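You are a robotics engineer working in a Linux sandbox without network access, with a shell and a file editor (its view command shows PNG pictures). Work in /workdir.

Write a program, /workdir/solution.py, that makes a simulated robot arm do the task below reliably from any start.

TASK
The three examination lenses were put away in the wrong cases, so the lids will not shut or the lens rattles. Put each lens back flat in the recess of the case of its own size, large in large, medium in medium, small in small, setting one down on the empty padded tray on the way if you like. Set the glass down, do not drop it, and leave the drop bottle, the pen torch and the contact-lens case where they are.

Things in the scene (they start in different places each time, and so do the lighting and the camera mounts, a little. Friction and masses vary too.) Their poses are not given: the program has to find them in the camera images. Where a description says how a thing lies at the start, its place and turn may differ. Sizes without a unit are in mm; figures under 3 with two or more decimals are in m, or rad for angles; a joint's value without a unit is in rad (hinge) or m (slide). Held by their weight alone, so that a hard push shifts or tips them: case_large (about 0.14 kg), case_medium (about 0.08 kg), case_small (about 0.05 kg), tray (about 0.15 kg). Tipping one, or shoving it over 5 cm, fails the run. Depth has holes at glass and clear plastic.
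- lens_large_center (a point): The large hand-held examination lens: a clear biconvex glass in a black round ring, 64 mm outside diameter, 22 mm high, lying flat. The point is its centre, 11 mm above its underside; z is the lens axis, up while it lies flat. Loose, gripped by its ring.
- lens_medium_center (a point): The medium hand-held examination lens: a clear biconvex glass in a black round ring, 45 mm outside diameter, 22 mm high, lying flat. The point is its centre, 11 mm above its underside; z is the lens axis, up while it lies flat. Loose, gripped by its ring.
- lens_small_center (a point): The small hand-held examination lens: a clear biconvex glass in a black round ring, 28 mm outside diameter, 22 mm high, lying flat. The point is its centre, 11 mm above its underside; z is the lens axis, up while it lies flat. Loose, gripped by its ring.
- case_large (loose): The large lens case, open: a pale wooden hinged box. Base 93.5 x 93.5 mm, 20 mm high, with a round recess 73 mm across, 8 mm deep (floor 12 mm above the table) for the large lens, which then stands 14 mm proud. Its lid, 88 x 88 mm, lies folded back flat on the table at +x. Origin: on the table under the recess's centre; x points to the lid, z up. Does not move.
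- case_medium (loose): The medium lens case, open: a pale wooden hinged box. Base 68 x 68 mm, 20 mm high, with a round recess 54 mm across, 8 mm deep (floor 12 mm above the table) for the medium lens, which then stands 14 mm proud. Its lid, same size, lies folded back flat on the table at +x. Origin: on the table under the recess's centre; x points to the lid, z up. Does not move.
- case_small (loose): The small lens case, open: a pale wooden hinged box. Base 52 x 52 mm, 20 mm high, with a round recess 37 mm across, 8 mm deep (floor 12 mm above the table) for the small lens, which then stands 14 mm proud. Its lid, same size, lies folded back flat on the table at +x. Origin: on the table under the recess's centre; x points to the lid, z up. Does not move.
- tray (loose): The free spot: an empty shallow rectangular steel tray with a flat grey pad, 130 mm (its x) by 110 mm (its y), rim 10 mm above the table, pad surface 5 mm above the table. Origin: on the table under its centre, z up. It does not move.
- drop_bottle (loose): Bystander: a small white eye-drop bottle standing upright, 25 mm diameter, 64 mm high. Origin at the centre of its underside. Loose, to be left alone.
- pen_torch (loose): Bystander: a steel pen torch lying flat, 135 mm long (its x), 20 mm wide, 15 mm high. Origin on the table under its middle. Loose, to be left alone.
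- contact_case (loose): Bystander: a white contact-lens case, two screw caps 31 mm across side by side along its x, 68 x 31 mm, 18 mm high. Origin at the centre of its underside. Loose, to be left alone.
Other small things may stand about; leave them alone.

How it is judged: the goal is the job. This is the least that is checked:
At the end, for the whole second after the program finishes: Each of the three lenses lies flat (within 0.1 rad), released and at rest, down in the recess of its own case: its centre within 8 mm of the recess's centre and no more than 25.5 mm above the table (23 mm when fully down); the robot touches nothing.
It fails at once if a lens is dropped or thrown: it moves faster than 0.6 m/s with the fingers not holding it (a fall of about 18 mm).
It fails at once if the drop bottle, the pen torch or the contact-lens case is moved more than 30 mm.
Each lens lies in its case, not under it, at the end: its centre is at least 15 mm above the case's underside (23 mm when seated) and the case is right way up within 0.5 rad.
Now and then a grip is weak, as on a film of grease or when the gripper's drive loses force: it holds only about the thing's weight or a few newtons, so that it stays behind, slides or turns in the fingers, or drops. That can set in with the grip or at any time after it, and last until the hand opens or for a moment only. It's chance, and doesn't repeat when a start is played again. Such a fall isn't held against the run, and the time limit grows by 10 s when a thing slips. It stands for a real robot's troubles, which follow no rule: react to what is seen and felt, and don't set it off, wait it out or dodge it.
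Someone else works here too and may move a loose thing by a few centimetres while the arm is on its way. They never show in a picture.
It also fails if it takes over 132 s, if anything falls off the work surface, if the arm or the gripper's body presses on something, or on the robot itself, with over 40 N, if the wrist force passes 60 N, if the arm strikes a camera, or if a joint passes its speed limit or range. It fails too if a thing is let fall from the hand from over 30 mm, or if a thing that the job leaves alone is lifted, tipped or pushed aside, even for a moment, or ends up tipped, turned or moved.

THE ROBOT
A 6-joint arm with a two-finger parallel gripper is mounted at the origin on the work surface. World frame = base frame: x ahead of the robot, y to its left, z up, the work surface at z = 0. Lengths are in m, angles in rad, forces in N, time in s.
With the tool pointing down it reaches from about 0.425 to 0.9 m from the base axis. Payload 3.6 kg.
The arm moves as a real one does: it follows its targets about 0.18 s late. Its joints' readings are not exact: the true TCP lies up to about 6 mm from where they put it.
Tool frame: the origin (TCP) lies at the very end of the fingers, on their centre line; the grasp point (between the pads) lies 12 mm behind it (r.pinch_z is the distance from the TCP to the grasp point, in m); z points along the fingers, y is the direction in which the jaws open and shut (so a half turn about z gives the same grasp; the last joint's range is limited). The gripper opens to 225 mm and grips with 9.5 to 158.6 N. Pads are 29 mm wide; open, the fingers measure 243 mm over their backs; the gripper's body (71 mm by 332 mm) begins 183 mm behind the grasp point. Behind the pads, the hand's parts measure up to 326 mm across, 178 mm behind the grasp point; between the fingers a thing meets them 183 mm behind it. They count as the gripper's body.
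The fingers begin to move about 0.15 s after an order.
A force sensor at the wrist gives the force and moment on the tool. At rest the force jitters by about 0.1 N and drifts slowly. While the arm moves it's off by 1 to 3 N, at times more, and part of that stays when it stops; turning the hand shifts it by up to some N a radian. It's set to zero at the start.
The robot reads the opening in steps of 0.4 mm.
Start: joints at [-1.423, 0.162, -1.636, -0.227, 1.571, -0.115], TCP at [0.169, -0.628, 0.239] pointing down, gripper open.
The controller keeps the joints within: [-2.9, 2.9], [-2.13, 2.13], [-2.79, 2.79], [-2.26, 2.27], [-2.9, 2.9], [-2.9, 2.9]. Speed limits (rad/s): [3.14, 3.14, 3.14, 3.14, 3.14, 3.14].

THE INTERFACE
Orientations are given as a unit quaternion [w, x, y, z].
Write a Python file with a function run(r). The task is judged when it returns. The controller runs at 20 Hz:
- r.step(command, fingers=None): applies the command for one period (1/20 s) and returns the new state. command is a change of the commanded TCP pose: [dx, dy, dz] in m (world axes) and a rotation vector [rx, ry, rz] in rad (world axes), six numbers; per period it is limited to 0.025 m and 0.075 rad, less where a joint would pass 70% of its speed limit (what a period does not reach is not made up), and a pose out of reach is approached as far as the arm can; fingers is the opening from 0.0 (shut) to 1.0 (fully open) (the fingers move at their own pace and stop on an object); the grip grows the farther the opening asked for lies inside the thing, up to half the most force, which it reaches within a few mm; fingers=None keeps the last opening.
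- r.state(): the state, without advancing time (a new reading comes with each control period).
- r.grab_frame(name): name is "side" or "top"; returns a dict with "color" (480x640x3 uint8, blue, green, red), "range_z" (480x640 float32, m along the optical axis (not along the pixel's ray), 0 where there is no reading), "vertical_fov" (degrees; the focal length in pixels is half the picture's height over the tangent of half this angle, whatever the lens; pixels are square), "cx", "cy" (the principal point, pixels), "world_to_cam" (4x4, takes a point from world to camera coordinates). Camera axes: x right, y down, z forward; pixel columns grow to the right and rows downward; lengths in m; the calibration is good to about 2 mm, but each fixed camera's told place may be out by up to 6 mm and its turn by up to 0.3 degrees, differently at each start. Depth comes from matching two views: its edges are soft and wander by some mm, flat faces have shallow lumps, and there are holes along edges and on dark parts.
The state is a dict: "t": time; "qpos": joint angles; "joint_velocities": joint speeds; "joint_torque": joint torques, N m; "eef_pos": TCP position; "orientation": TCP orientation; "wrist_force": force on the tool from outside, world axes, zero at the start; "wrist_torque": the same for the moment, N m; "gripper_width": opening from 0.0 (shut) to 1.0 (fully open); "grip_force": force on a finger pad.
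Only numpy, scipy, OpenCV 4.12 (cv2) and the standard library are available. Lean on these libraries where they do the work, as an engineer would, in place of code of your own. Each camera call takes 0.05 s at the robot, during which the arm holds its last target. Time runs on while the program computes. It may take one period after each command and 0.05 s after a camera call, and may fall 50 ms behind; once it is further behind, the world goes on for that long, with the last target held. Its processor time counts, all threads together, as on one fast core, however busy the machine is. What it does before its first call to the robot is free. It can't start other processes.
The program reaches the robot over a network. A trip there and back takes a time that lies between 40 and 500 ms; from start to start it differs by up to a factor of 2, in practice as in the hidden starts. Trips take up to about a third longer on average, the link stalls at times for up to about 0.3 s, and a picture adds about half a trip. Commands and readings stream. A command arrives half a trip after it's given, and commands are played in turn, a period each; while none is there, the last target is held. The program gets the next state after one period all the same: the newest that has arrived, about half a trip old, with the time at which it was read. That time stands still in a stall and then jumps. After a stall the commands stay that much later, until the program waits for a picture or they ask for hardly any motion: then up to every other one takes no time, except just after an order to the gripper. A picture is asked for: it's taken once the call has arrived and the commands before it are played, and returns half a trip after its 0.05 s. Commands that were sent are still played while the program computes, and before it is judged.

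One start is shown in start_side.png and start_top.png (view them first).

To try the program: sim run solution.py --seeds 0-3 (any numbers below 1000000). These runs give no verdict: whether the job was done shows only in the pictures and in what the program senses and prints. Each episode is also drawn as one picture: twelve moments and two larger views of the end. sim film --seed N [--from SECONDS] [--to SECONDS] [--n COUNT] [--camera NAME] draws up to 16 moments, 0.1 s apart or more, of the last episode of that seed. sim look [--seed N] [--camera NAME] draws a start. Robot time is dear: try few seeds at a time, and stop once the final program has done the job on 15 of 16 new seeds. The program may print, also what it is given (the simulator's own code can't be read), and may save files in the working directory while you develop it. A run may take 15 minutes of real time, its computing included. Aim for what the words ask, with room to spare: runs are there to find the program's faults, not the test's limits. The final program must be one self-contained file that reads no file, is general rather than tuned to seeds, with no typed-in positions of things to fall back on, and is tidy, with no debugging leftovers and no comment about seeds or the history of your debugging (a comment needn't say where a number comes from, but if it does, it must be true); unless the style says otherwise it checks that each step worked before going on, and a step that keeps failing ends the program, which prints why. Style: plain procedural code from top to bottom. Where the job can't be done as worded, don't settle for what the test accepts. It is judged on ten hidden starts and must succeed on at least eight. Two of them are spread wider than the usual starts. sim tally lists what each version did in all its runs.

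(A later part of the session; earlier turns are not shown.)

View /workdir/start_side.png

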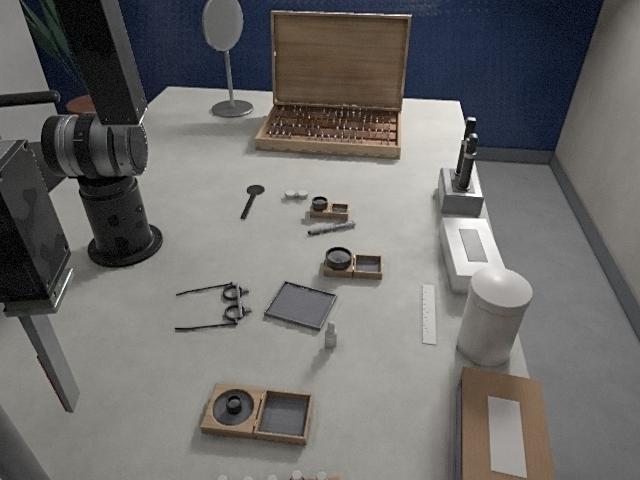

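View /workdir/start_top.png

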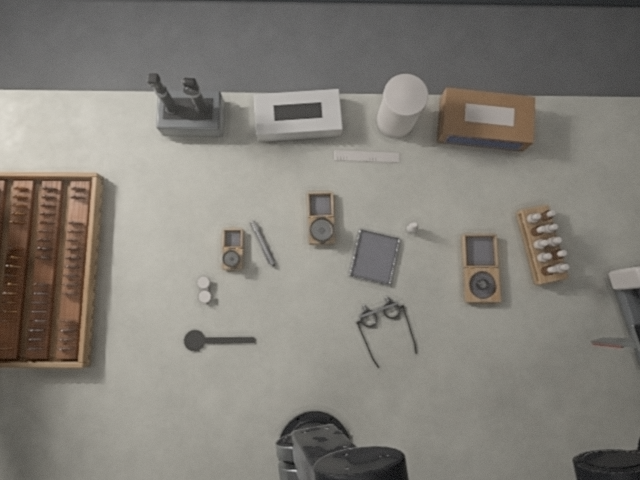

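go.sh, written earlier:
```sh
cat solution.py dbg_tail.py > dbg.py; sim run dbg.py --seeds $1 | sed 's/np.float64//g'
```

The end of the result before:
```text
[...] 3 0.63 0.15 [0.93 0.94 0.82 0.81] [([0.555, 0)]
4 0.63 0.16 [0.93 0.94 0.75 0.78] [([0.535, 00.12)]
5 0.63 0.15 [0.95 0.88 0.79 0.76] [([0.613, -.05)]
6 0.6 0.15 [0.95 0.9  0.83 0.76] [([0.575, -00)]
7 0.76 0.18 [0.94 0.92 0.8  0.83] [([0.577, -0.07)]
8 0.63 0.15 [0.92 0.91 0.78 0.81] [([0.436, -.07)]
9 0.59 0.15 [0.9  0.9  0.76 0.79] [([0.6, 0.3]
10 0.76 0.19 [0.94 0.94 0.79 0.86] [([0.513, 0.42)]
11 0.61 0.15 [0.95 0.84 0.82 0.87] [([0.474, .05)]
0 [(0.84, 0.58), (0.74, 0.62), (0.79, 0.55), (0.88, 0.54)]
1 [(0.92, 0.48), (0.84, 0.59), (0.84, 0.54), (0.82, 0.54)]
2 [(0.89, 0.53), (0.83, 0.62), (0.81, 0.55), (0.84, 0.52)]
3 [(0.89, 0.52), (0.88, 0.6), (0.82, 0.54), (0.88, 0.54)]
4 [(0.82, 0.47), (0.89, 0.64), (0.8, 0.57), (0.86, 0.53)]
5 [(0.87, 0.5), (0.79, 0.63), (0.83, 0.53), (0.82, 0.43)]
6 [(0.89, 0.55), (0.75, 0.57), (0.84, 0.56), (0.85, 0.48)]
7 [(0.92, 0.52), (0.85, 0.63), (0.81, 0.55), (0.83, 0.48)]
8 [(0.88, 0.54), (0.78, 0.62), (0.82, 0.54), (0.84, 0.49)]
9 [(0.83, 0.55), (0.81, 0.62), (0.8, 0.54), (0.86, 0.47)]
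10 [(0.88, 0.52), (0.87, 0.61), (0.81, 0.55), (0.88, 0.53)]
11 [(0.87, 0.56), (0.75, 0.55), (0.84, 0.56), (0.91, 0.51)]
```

```bash
cd /workdir; bash go.sh 0-1
```

```text
seed 0: stopped at 93.14 s: the program stopped with an error, or used up its computing time (93.14 s, 2.54 s of it while the program computed)
  peaks (forces smoothed over 0.04 s; joint_speed as a share of its limit): {'wrist_N': 17.85, 'joint_speed': 0.41}
  printed:
    Traceback (most recent call last):
      File "/workdir/dbg.py", line 831, in run
        os.makedirs('logs',exist_ok=True); fn=f'logs/{os.getpid()}.pkl'; print(fn); pickle.dump((_LOG,_FR),open(fn,'wb'))
                                                                                    ~~~~~~~~~~~^^^^^^^^^^^^^^^^^^^^^^^^^^
    OSError: [Errno 27] File too large
    [10.8] creep -2.1 r 0.66
    [26.9]   shifted large lens [9.5, -2.2]
    [37.9] creep 0.2 r 0.59
    [41.2] large lens -> tray [572.8, -168.2] off [-1.2, -0.7] tmpl [0.0, 0.0] landed True surprise [(-0.6, 4.6), (-9.5, 4.7), (1.7, 2.0), (0.2, 1.9)] Fmax 6.5
    [54.8] creep -0.1 r 0.66
    [59.2] medium lens -> medium case [615.2, 258.6] off [1.1, -0.3] tmpl [1.8, -0.2] landed True surprise [(-0.4, 0.7), (-0.1, 1.2)] Fmax 7.7
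    [72.0] creep -0.1 r 0.6
    [75.3] small lens -> small case [467.2, -388.3] off [-0.6, -2.2] tmpl [-0.4, -2.0] landed True surprise [(1.1, 1.2), (1.4, 0.8)] Fmax 7.8
    [86.5] creep 0.0 r 0.46
    [89.5] large lens -> large case [463.5, 99.4] off [1.0, -0.5] tmpl [2.5, -2.7] landed True surprise [(-0.4, 0.7), (0.1, 0.6)] Fmax 8.2
    all three lenses are in their own cases
    logs/9857.pkl
seed 1: stopped at 88.17 s: the program stopped with an error, or used up its computing time (88.17 s, 2.36 s of it while the program computed)
  peaks (forces smoothed over 0.04 s; joint_speed as a share of its limit): {'wrist_N': 14.69, 'joint_speed': 0.42}
  printed:
    Traceback (most recent call last):
      File "/workdir/dbg.py", line 831, in run
        os.makedirs('logs',exist_ok=True); fn=f'logs/{os.getpid()}.pkl'; print(fn); pickle.dump((_LOG,_FR),open(fn,'wb'))
                                                                                    ~~~~~~~~~~~^^^^^^^^^^^^^^^^^^^^^^^^^^
    OSError: [Errno 27] File too large
    [9.4] creep -2.1 r 0.68
    [30.8]   shifted small case [-4.0, 0.0]
    [33.7] creep -0.1 r 0.69
    [36.9] medium lens -> tray [563.9, -390.6] off [-3.0, -1.0] tmpl [0.0, 0.0] landed True surprise [(-0.6, 4.6), (0.4, 4.7), (3.4, 2.7), (0.4, 2.6)] Fmax 6.2
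    [47.3] creep -0.0 r 0.61
    [50.1] small lens -> small case [573.1, 195.0] off [0.4, -0.2] tmpl [-1.5, -1.4] landed True surprise [(0.2, 0.7), (-0.1, 0.3)] Fmax 6.9
    [61.6] creep 0.0 r 0.59
    [65.7] large lens -> large case [511.4, 295.8] off [0.6, 0.3] tmpl [0.5, 1.8] landed True surprise [(0.1, 0.7), (-0.5, 0.7)] Fmax 7.5
    [79.0] creep 0.1 r 0.57
    [82.0] medium lens -> medium case [566.2, -55.8] off [0.3, -0.3] tmpl [-0.9, -0.7] landed True surprise [(0.1, 0.6), (-0.2, 0.5)] Fmax 7.2
    all three lenses are in their own cases
    logs/9859.pkl
seed 0 drawn, picture: /workdir/pics/film_19_0.png
seed 1 drawn, picture: /workdir/pics/film_19_1.png
2 run
```

View /workdir/pics/film_19_0.png

```bash
cd /workdir; rm logs/*; wc -l solution.py; python3 - <<'E'
s=open('dbg_tail.py').read()
s=s.replace("pickle.dump((_LOG,_FR),open(fn,'wb'))","""pickle.dump(_LOG,open(fn,'wb'))
        os.makedirs(fn[:-4],exist_ok=True)
        for i,(n,t,f) in enumerate(_FR): pickle.dump((n,t,dict(f,range_z=(f['range_z']*1e4).clip(0,65000).astype('u2'))),open(f'{fn[:-4]}/{i:03d}.pkl','wb'))""")
s=s.replace("_run=run","""_un=unmoved
def unmoved(side,t):
    o=_un(side,t)
    if not o: _p('  unmoved False',t['name'],t['side_detail'] is None)
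    return o
_in=inspect
def inspect(r,arm,sc,t):
    n=len(_FR);o=_in(r,arm,sc,t)
    if len(_FR)-n>4: _p('  inspect took',(len(_FR)-n)//4,t['name'],_mm(t['xy']))
    return o
_run=run""")
open('dbg_tail.py','w').write(s)
E
df -h . | tail -1; bash go.sh 2-7
```

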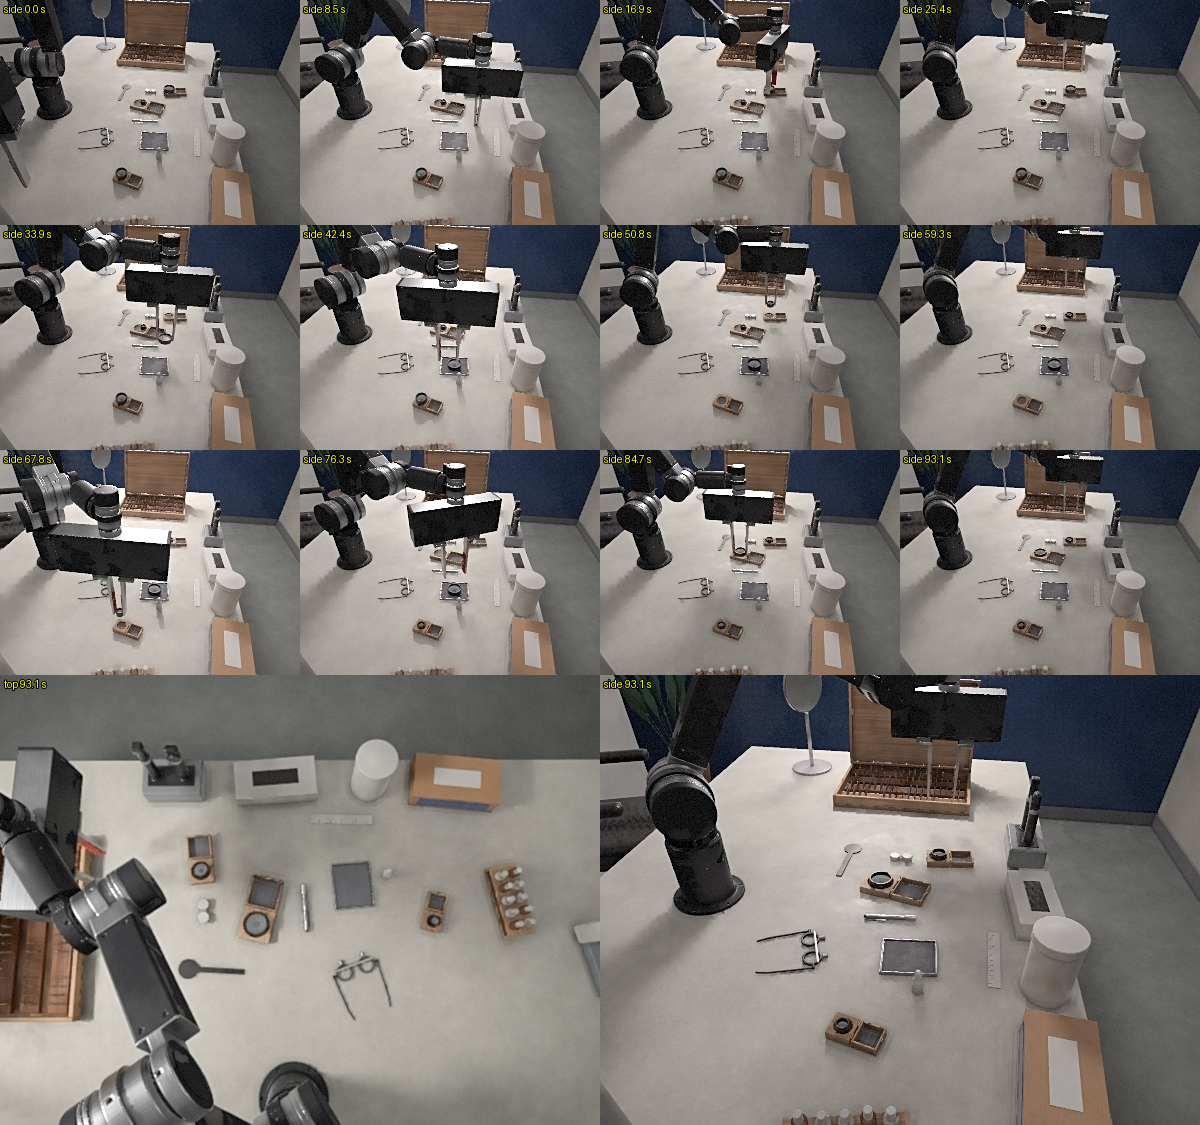

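```text
792 solution.py
/dev/vda        252G  2.4G   79G   3% /
seed 2: ran (108.76 s, 3.13 s of it while the program computed)
  peaks (forces smoothed over 0.04 s; joint_speed as a share of its limit): {'wrist_N': 15.45, 'joint_speed': 0.42}
  printed:
    [9.1] creep -2.1 r 0.66
    [23.5]   shifted medium lens [3.2, -4.4]
    [23.5]   shifted small case [-46.8, 10.3]
    [29.9]   unmoved False small case False
    [33.7]   shifted small case [44.8, -10.5]
    [33.7]   inspect took 2 small case [593.4, -350.8]
    the small case may have moved; measured it again
    [38.8] creep 8.0 r 0.69
    [41.9] medium lens -> small case [595.4, -351.1] off [0.6, -0.5] tmpl [2.0, 0.5] landed False surprise [(3.2, 4.6), (-3.9, 4.9)] Fmax 7.8
    [54.1] creep 0.1 r 0.64
    [58.1]   inspect took 2 medium lens [515.6, 388.0]
    [58.1] medium lens -> tray [512.0, 385.1] off [3.6, 2.9] tmpl [0.0, 0.0] landed True surprise [(-3.2, 3.2), (-2.8, 3.2)] Fmax 6.8
    [60.5]   unmoved False small lens False
    the small lens may have moved; measured it again
    [62.0] small lens -> small case [593.4, -350.8] off [-130.4, 396.8] tmpl [-0.3, 0.6] landed False surprise [] Fmax 5.3
    [73.3] creep -0.3 r 0.69
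    [76.3] small lens -> small case [595.0, -353.1] off [0.5, -1.6] tmpl [1.2, -1.7] landed True surprise [(-0.1, 0.7), (0.7, 0.8)] Fmax 6.5
    [86.2] creep 0.1 r 0.46
    [88.9] large lens -> large case [464.5, 40.1] off [1.1, -0.2] tmpl [1.5, -0.5] landed True surprise [(-0.4, 0.9), (-0.2, 0.2)] Fmax 8.2
    [103.0] creep 0.1 r 0.55
    [106.0] medium lens -> medium case [540.6, -115.6] off [1.1, 0.7] tmpl [1.7, -1.2] landed True surprise [(-0.7, 0.5), (-1.2, 1.5)] Fmax 5.9
    all three lenses are in their own cases
    logs/17176.pkl
seed 3: ran (89.2 s, 2.48 s of it while the program computed)
  peaks (forces smoothed over 0.04 s; joint_speed as a share of its limit): {'wrist_N': 14.66, 'joint_speed': 0.5}
  printed:
    /workdir/dbg.py:370: RuntimeWarning: Mean of empty slice.
      if thing["seen"] and side["arm"][window(side, thing, 0)].mean() < 0.1:
    numpy/_core/_methods.py:144: RuntimeWarning: invalid value encountered in scalar divide
      ret = ret.dtype.type(ret / rcount)
    [8.9] creep -2.0 r 0.64
    [23.1]   shifted medium lens [2.1, -4.1]
    [34.3] creep 0.0 r 0.56
    [38.5]   inspect took 2 medium lens [443.5, 347.9]
    [38.5] medium lens -> tray [437.9, 346.9] off [5.6, 1.0] tmpl [0.0, 0.0] landed True surprise [(3.1, 4.7), (-2.9, 4.9), (-3.1, 3.0), (-2.8, 3.1)] Fmax 6.6
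    [50.5] creep 0.0 r 0.51
    [53.5] small lens -> small case [435.0, -268.0] off [-0.1, -1.1] tmpl [0.9, -0.9] landed True surprise [(0.5, 0.7), (0.4, 0.6)] Fmax 7.3
    [63.3] creep -0.0 r 0.55
    [66.0] large lens -> large case [555.1, 53.0] off [0.7, -0.6] tmpl [2.1, -1.1] landed True surprise [(0.1, 0.7), (0.1, 0.3)] Fmax 9.8
    the medium lens may have moved; measured it again
    [70.1] medium lens -> medium case [468.8, -78.5] off [-24.9, 423.9] tmpl [0.4, -2.5] landed True surprise [] Fmax 6.5
    [84.8] creep 0.1 r 0.47
    [87.6] medium lens -> medium case [468.8, -78.5] off [1.1, -0.6] tmpl [0.4, -2.1] landed True surprise [(-0.2, 0.4), (-0.2, 0.6)] Fmax 12.6
    all three lenses are in their own cases
    logs/17177.pkl
seed 4: ran (85.04 s, 2.34 s of it while the program computed)
  peaks (forces smoothed over 0.04 s; joint_speed as a share of its limit): {'wrist_N': 12.25, 'joint_speed': 0.42}
  printed:
    /workdir/dbg.py:370: RuntimeWarning: Mean of empty slice.
      if thing["seen"] and side["arm"][window(side, thing, 0)].mean() < 0.1:
    numpy/_core/_methods.py:144: RuntimeWarning: invalid value encountered in scalar divide
      ret = ret.dtype.type(ret / rcount)
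    [9.6] creep -2.0 r 0.62
    [23.5]   shifted medium lens [-4.4, -4.0]
    [33.7] creep 0.1 r 0.65
    [36.7] medium lens -> tray [644.9, 85.4] off [3.1, -0.1] tmpl [0.0, 0.0] landed True surprise [(4.7, 4.6), (3.6, 4.9), (-2.6, 1.9), (0.1, 1.7)] Fmax 5.9
    [50.1] creep -0.0 r 0.68
    [53.2] small lens -> small case [605.6, -311.9] off [0.8, -0.5] tmpl [1.4, -2.2] landed True surprise [(-0.1, 0.7), (-0.2, 1.5)] Fmax 7.9
    [64.3] creep -0.1 r 0.67
    [70.8]   inspect took 3 large lens [536.4, 401.4]
    [70.8] large lens -> large case [535.2, 401.2] off [2.4, -0.4] tmpl [1.2, -0.7] landed True surprise [(-1.9, 1.5), (0.6, 0.7)] Fmax 5.9
    [80.9] creep 0.1 r 0.54
    [83.6] medium lens -> medium case [541.5, -51.7] off [1.8, -0.1] tmpl [1.8, -1.0] landed True surprise [(-1.2, 0.6), (-0.4, 0.4)] Fmax 7.1
    all three lenses are in their own cases
    logs/17175.pkl
seed 5: ran (114.18 s, 3.53 s of it while the program computed)
  peaks (forces smoothed over 0.04 s; joint_speed as a share of its limit): {'wrist_N': 18.49, 'joint_speed': 0.44}
  printed:
    [12.3] creep -2.0 r 0.64
    [30.5]   shifted medium lens [4.1, -2.7]
    [30.5]   inspect took 3 medium lens [535.5, 444.5]
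    [32.4]   unmoved False medium lens False
    [37.8]   inspect took 3 medium lens [535.5, 444.5]
    the medium lens may have moved; measured it again
    [37.8] medium lens -> tray [421.9, -22.9] off [113.6, 467.4] tmpl [0.0, 0.0] landed False surprise [(1.3, 4.9), (-4.5, 4.9)] Fmax 5.8
    [39.7]   unmoved False medium lens False
    [45.0]   inspect took 3 medium lens [535.5, 444.5]
    the medium lens may have moved; measured it again
    [45.0] medium lens -> tray [423.8, -20.8] off [111.7, 465.3] tmpl [0.0, 0.0] landed False surprise [] Fmax 5.0
    [56.2] creep 0.3 r 0.42
    [59.4] medium lens -> tray [421.8, -20.9] off [0.4, -1.6] tmpl [0.0, 0.0] landed True surprise [(2.4, 2.3), (-0.5, 2.2)] Fmax 13.0
    [69.7]   shifted tray [4.0, 0.2]
    [73.9] creep -0.0 r 0.69
    [80.7]   inspect took 3 small lens [531.5, 450.3]
    [80.7] small lens -> small case [531.1, 447.7] off [0.6, 2.7] tmpl [0.3, 0.1] landed True surprise [(-0.1, 0.7), (-2.6, 1.5)] Fmax 7.2
    [91.5] creep -0.1 r 0.68
    [94.7] large lens -> large case [612.5, -299.8] off [-2.0, -0.3] tmpl [0.9, -0.9] landed True surprise [(2.5, 1.5), (-0.1, 0.6)] Fmax 6.6
    [109.6] creep -0.0 r 0.56
    [112.6] medium lens -> medium case [560.3, 5.4] off [1.3, 0.9] tmpl [1.1, -0.6] landed True surprise [(-0.6, 0.5), (-1.2, 1.6)] Fmax 9.2
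    all three lenses are in their own cases
    logs/17174.pkl
seed 6: ran (87.1 s, 2.54 s of it while the program computed)
  peaks (forces smoothed over 0.04 s; joint_speed as a share of its limit): {'wrist_N': 14.85, 'joint_speed': 0.42}
  printed:
    [9.2] creep -2.0 r 0.64
    [37.2] creep -0.0 r 0.62
    [41.4]   inspect took 2 medium lens [464.5, 411.7]
    [41.4] medium lens -> tray [463.0, 407.0] off [1.5, 4.7] tmpl [0.0, 0.0] landed True surprise [(1.4, 4.8), (2.7, 4.9), (-1.1, 3.4), (-4.3, 3.5)] Fmax 7.7
    [54.2] creep 0.0 r 0.51
    [57.5] small lens -> small case [394.4, -322.4] off [0.9, -1.2] tmpl [1.1, -1.8] landed True surprise [(-0.3, 0.7), (0.2, 0.7)] Fmax 10.8
    [67.5] creep -0.0 r 0.59
    [70.7] large lens -> large case [574.3, -144.8] off [-0.2, -0.4] tmpl [2.0, -0.6] landed True surprise [(0.8, 0.7), (0.0, 0.2)] Fmax 7.7
    [82.7] creep 0.0 r 0.57
    [85.7] medium lens -> medium case [571.0, -1.8] off [0.8, 0.1] tmpl [2.7, -1.6] landed True surprise [(-0.1, 0.6), (-0.4, 0.7)] Fmax 8.8
    all three lenses are in their own cases
    logs/30536.pkl
seed 7: ran (93.51 s, 3.16 s of it while the program computed)
  peaks (forces smoothed over 0.04 s; joint_speed as a share of its limit): {'wrist_N': 17.61, 'joint_speed': 0.42}
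  printed:
    [10.2] creep -2.1 r 0.64
    [26.8]   shifted medium lens [-4.2, -2.0]
    [26.8]   inspect took 2 medium lens [499.4, 297.9]
    [38.9] creep -0.1 r 0.67
    [42.5] medium lens -> tray [522.8, -416.8] off [-1.7, -3.8] tmpl [0.0, 0.0] landed True surprise [(2.8, 4.8), (3.5, 4.7), (2.2, 3.2), (3.2, 3.2)] Fmax 7.6
    [53.5] creep -0.0 r 0.59
    [58.2]   inspect took 2 small lens [504.9, 301.7]
    [58.2] small lens -> small case [503.4, 301.2] off [1.9, 0.8] tmpl [0.4, 0.2] landed True surprise [(-1.4, 0.7), (-0.6, 0.7)] Fmax 7.6
    [65.5]   shifted medium case [-1.5, -4.3]
    [69.6] creep -0.1 r 0.59
    [72.6] large lens -> large case [578.9, -87.7] off [1.0, -0.6] tmpl [2.7, -2.0] landed True surprise [(-0.4, 0.7), (0.3, 0.4)] Fmax 7.5
    [86.0] creep 0.2 r 0.48
    [89.0] medium lens -> medium case [454.0, 144.8] off [1.1, 0.2] tmpl [2.4, -1.5] landed True surprise [(-0.4, 0.5), (-0.4, 0.7)] Fmax 9.4
    [92.0]   inspect took 2 small lens [504.9, 301.7]
    all three lenses are in their own cases
    logs/30616.pkl
seed 2 drawn, picture: /workdir/pics/film_25_2.png
seed 3 drawn, picture: /workdir/pics/film_25_3.png
seed 4 drawn, picture: /workdir/pics/film_25_4.png
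seed 5 drawn, picture: /workdir/pics/film_25_5.png
seed 6 drawn, picture: /workdir/pics/film_25_6.png
seed 7 drawn, picture: /workdir/pics/film_25_7.png
6 run
```

```bash
cd /workdir; cat > rp.py <<'E'
import pickle,glob,sys,cv2,numpy as np,solution as S
def frames(pid):
    out=[]
    for fn in sorted(glob.glob(f'logs/{pid}/*.pkl')):
        n,t,f=pickle.load(open(fn,'rb'));f['range_z']=f['range_z'].astype('f')/1e4
        if n=='side':out.append({'t':t,'side':[f],'top':[]})
        else:out[-1]['top'].append(f)
    return out
class Rb:
    def __init__(s,d): s.d={k:list(d[k]) for k in('side','top')}
    def grab_frame(s,n): return s.d[n].pop(0)
def replay(pid,verbose=True):
    sc=S.new_scene();log=pickle.load(open(f'logs/{pid}.pkl','rb'));T=np.array([x[2]['t'] for x in log]);last={}
    for i,d in enumerate(frames(pid)):
        st=log[min(np.searchsorted(T,d['t']),len(T)-1)][2];w=st['gripper_width']*.225
        sc['held']=min(S.SIZES,key=lambda z:abs(S.RING[z]-w)) if st['grip_force']>5 else None
        if sc['held']: sc['lens'][sc['held']]['xy']=None
        side=S.look(Rb(d),sc,len(d['top']))
        o=[]
        for t in [*sc['lens'].values(),*sc['case'].values(),sc['tray']]:
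            if t['seen']:
                if t['name'] in last and S.distance(last[t['name']],t['xy'])>.004:o.append((t['name'],(t['xy']*1e3).round().tolist()))
                last[t['name']]=t['xy']
        if verbose and o:print(pid,i,round(d['t'],1),st['eef_pos'].round(2),o)
        yield i,d,sc,side,st
if __name__=='__main__':
    for pid in sys.argv[1:]:
        for _ in replay(pid):pass
E
python3 rp.py 17176 17177 17175 17174 30536 30616 2>&1 | grep -v -i warn
```

```text
  if thing["seen"] and side["arm"][window(side, thing, 0)].mean() < 0.1:
  ret = ret.dtype.type(ret / rcount)
17176 2 23.0 [ 0.59 -0.04  0.1 ] [('medium lens', [597.0, -354.0]), ('small case', [549.0, -340.0])]
17176 6 33.2 [0.55 0.12 0.1 ] [('small case', [593.0, -351.0])]
17176 12 57.6 [0.51 0.59 0.1 ] [('medium lens', [515.0, 388.0])]
17176 17 76.0 [ 0.6  -0.04  0.1 ] [('small lens', [594.0, -353.0])]
17176 20 88.4 [0.46 0.2  0.1 ] [('large lens', [464.0, 40.0])]
17176 23 105.5 [0.54 0.1  0.1 ] [('medium lens', [540.0, -114.0])]
17177 2 22.6 [0.48 0.01 0.1 ] [('medium lens', [436.0, -271.0])]
17177 6 38.0 [0.44 0.6  0.1 ] [('medium lens', [443.0, 348.0])]
17177 9 53.1 [0.48 0.01 0.1 ] [('small lens', [434.0, -268.0])]
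17177 12 65.6 [0.56 0.21 0.1 ] [('large lens', [554.0, 54.0]), ('medium lens', [451.0, -604.0])]
17177 13 69.6 [ 0.45 -0.6   0.12] [('medium lens', [443.0, 348.0])]
17177 16 87.2 [0.48 0.07 0.1 ] [('medium lens', [469.0, -77.0])]
17175 2 23.2 [ 0.6  -0.02  0.1 ] [('medium lens', [600.0, -314.0])]
17175 5 36.2 [0.65 0.24 0.1 ] [('medium lens', [648.0, 85.0])]
17175 8 52.8 [ 0.6  -0.02  0.1 ] [('small lens', [605.0, -310.0])]
17175 9 53.9 [ 0.54 -0.05  0.1 ] [('small lens', [566.0, -636.0])]
17175 10 59.9 [0.53 0.4  0.1 ] [('small lens', [605.0, -310.0])]
17175 13 70.2 [0.53 0.05 0.1 ] [('large lens', [536.0, 402.0])]
17175 16 83.2 [0.55 0.1  0.1 ] [('medium lens', [541.0, -51.0])]
17174 4 29.9 [0.53 0.1  0.1 ] [('medium lens', [535.0, 444.0])]
17174 15 58.7 [0.45 0.17 0.1 ] [('medium lens', [422.0, -22.0])]
17174 17 69.2 [0.53 0.45 0.1 ] [('tray', [424.0, -21.0])]
17174 20 80.0 [0.53 0.1  0.1 ] [('small lens', [531.0, 450.0])]
17174 23 94.2 [ 0.61 -0.01  0.1 ] [('large lens', [610.0, -299.0])]
17174 26 112.0 [0.56 0.13 0.1 ] [('medium lens', [560.0, 7.0])]
30536 6 40.8 [0.46 0.6  0.1 ] [('medium lens', [464.0, 412.0])]
30536 9 56.9 [ 0.48 -0.03  0.1 ] [('small lens', [394.0, -322.0])]
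30536 12 70.1 [0.57 0.08 0.1 ] [('large lens', [572.0, -145.0])]
30536 15 85.1 [0.57 0.13 0.1 ] [('medium lens', [569.0, -0.0])]
30616 3 26.2 [0.5  0.56 0.1 ] [('medium lens', [499.0, 298.0])]
30616 6 41.7 [ 0.52 -0.08  0.1 ] [('medium lens', [521.0, -420.0])]
30616 10 57.5 [0.5  0.56 0.1 ] [('small lens', [505.0, 302.0])]
30616 12 65.1 [ 0.58 -0.08  0.1 ] [('medium case', [452.0, 144.0])]
30616 13 72.0 [0.58 0.12 0.1 ] [('large lens', [577.0, -86.0])]
30616 16 88.4 [0.45 0.29 0.1 ] [('medium lens', [453.0, 147.0])]
```

```bash
cd /workdir; python3 - <<'E' 2>/dev/null
from rp import *
ims=[]
for pid,i in[(17176,2),(17177,12),(17175,9),(17174,2),(17174,3),(17174,4)]:
    fr=frames(pid);c={};S.take_view(Rb(fr[0]),c,'top',3);v=S.take_view(Rb(fr[i]),c,'top',len(fr[i]['top']))
    im=fr[i]['top'][-1]['color'].copy();im[v['holes']]=(0,0,255);e=cv2.morphologyEx(v['arm'].astype('u1'),cv2.MORPH_GRADIENT,np.ones((2,2)))>0;im[e]=(0,255,0);ims.append(im)
cv2.imwrite('pics/e.png',np.vstack([np.hstack(ims[:3]),np.hstack(ims[3:])]))
E
```

View /workdir/pics/e.png

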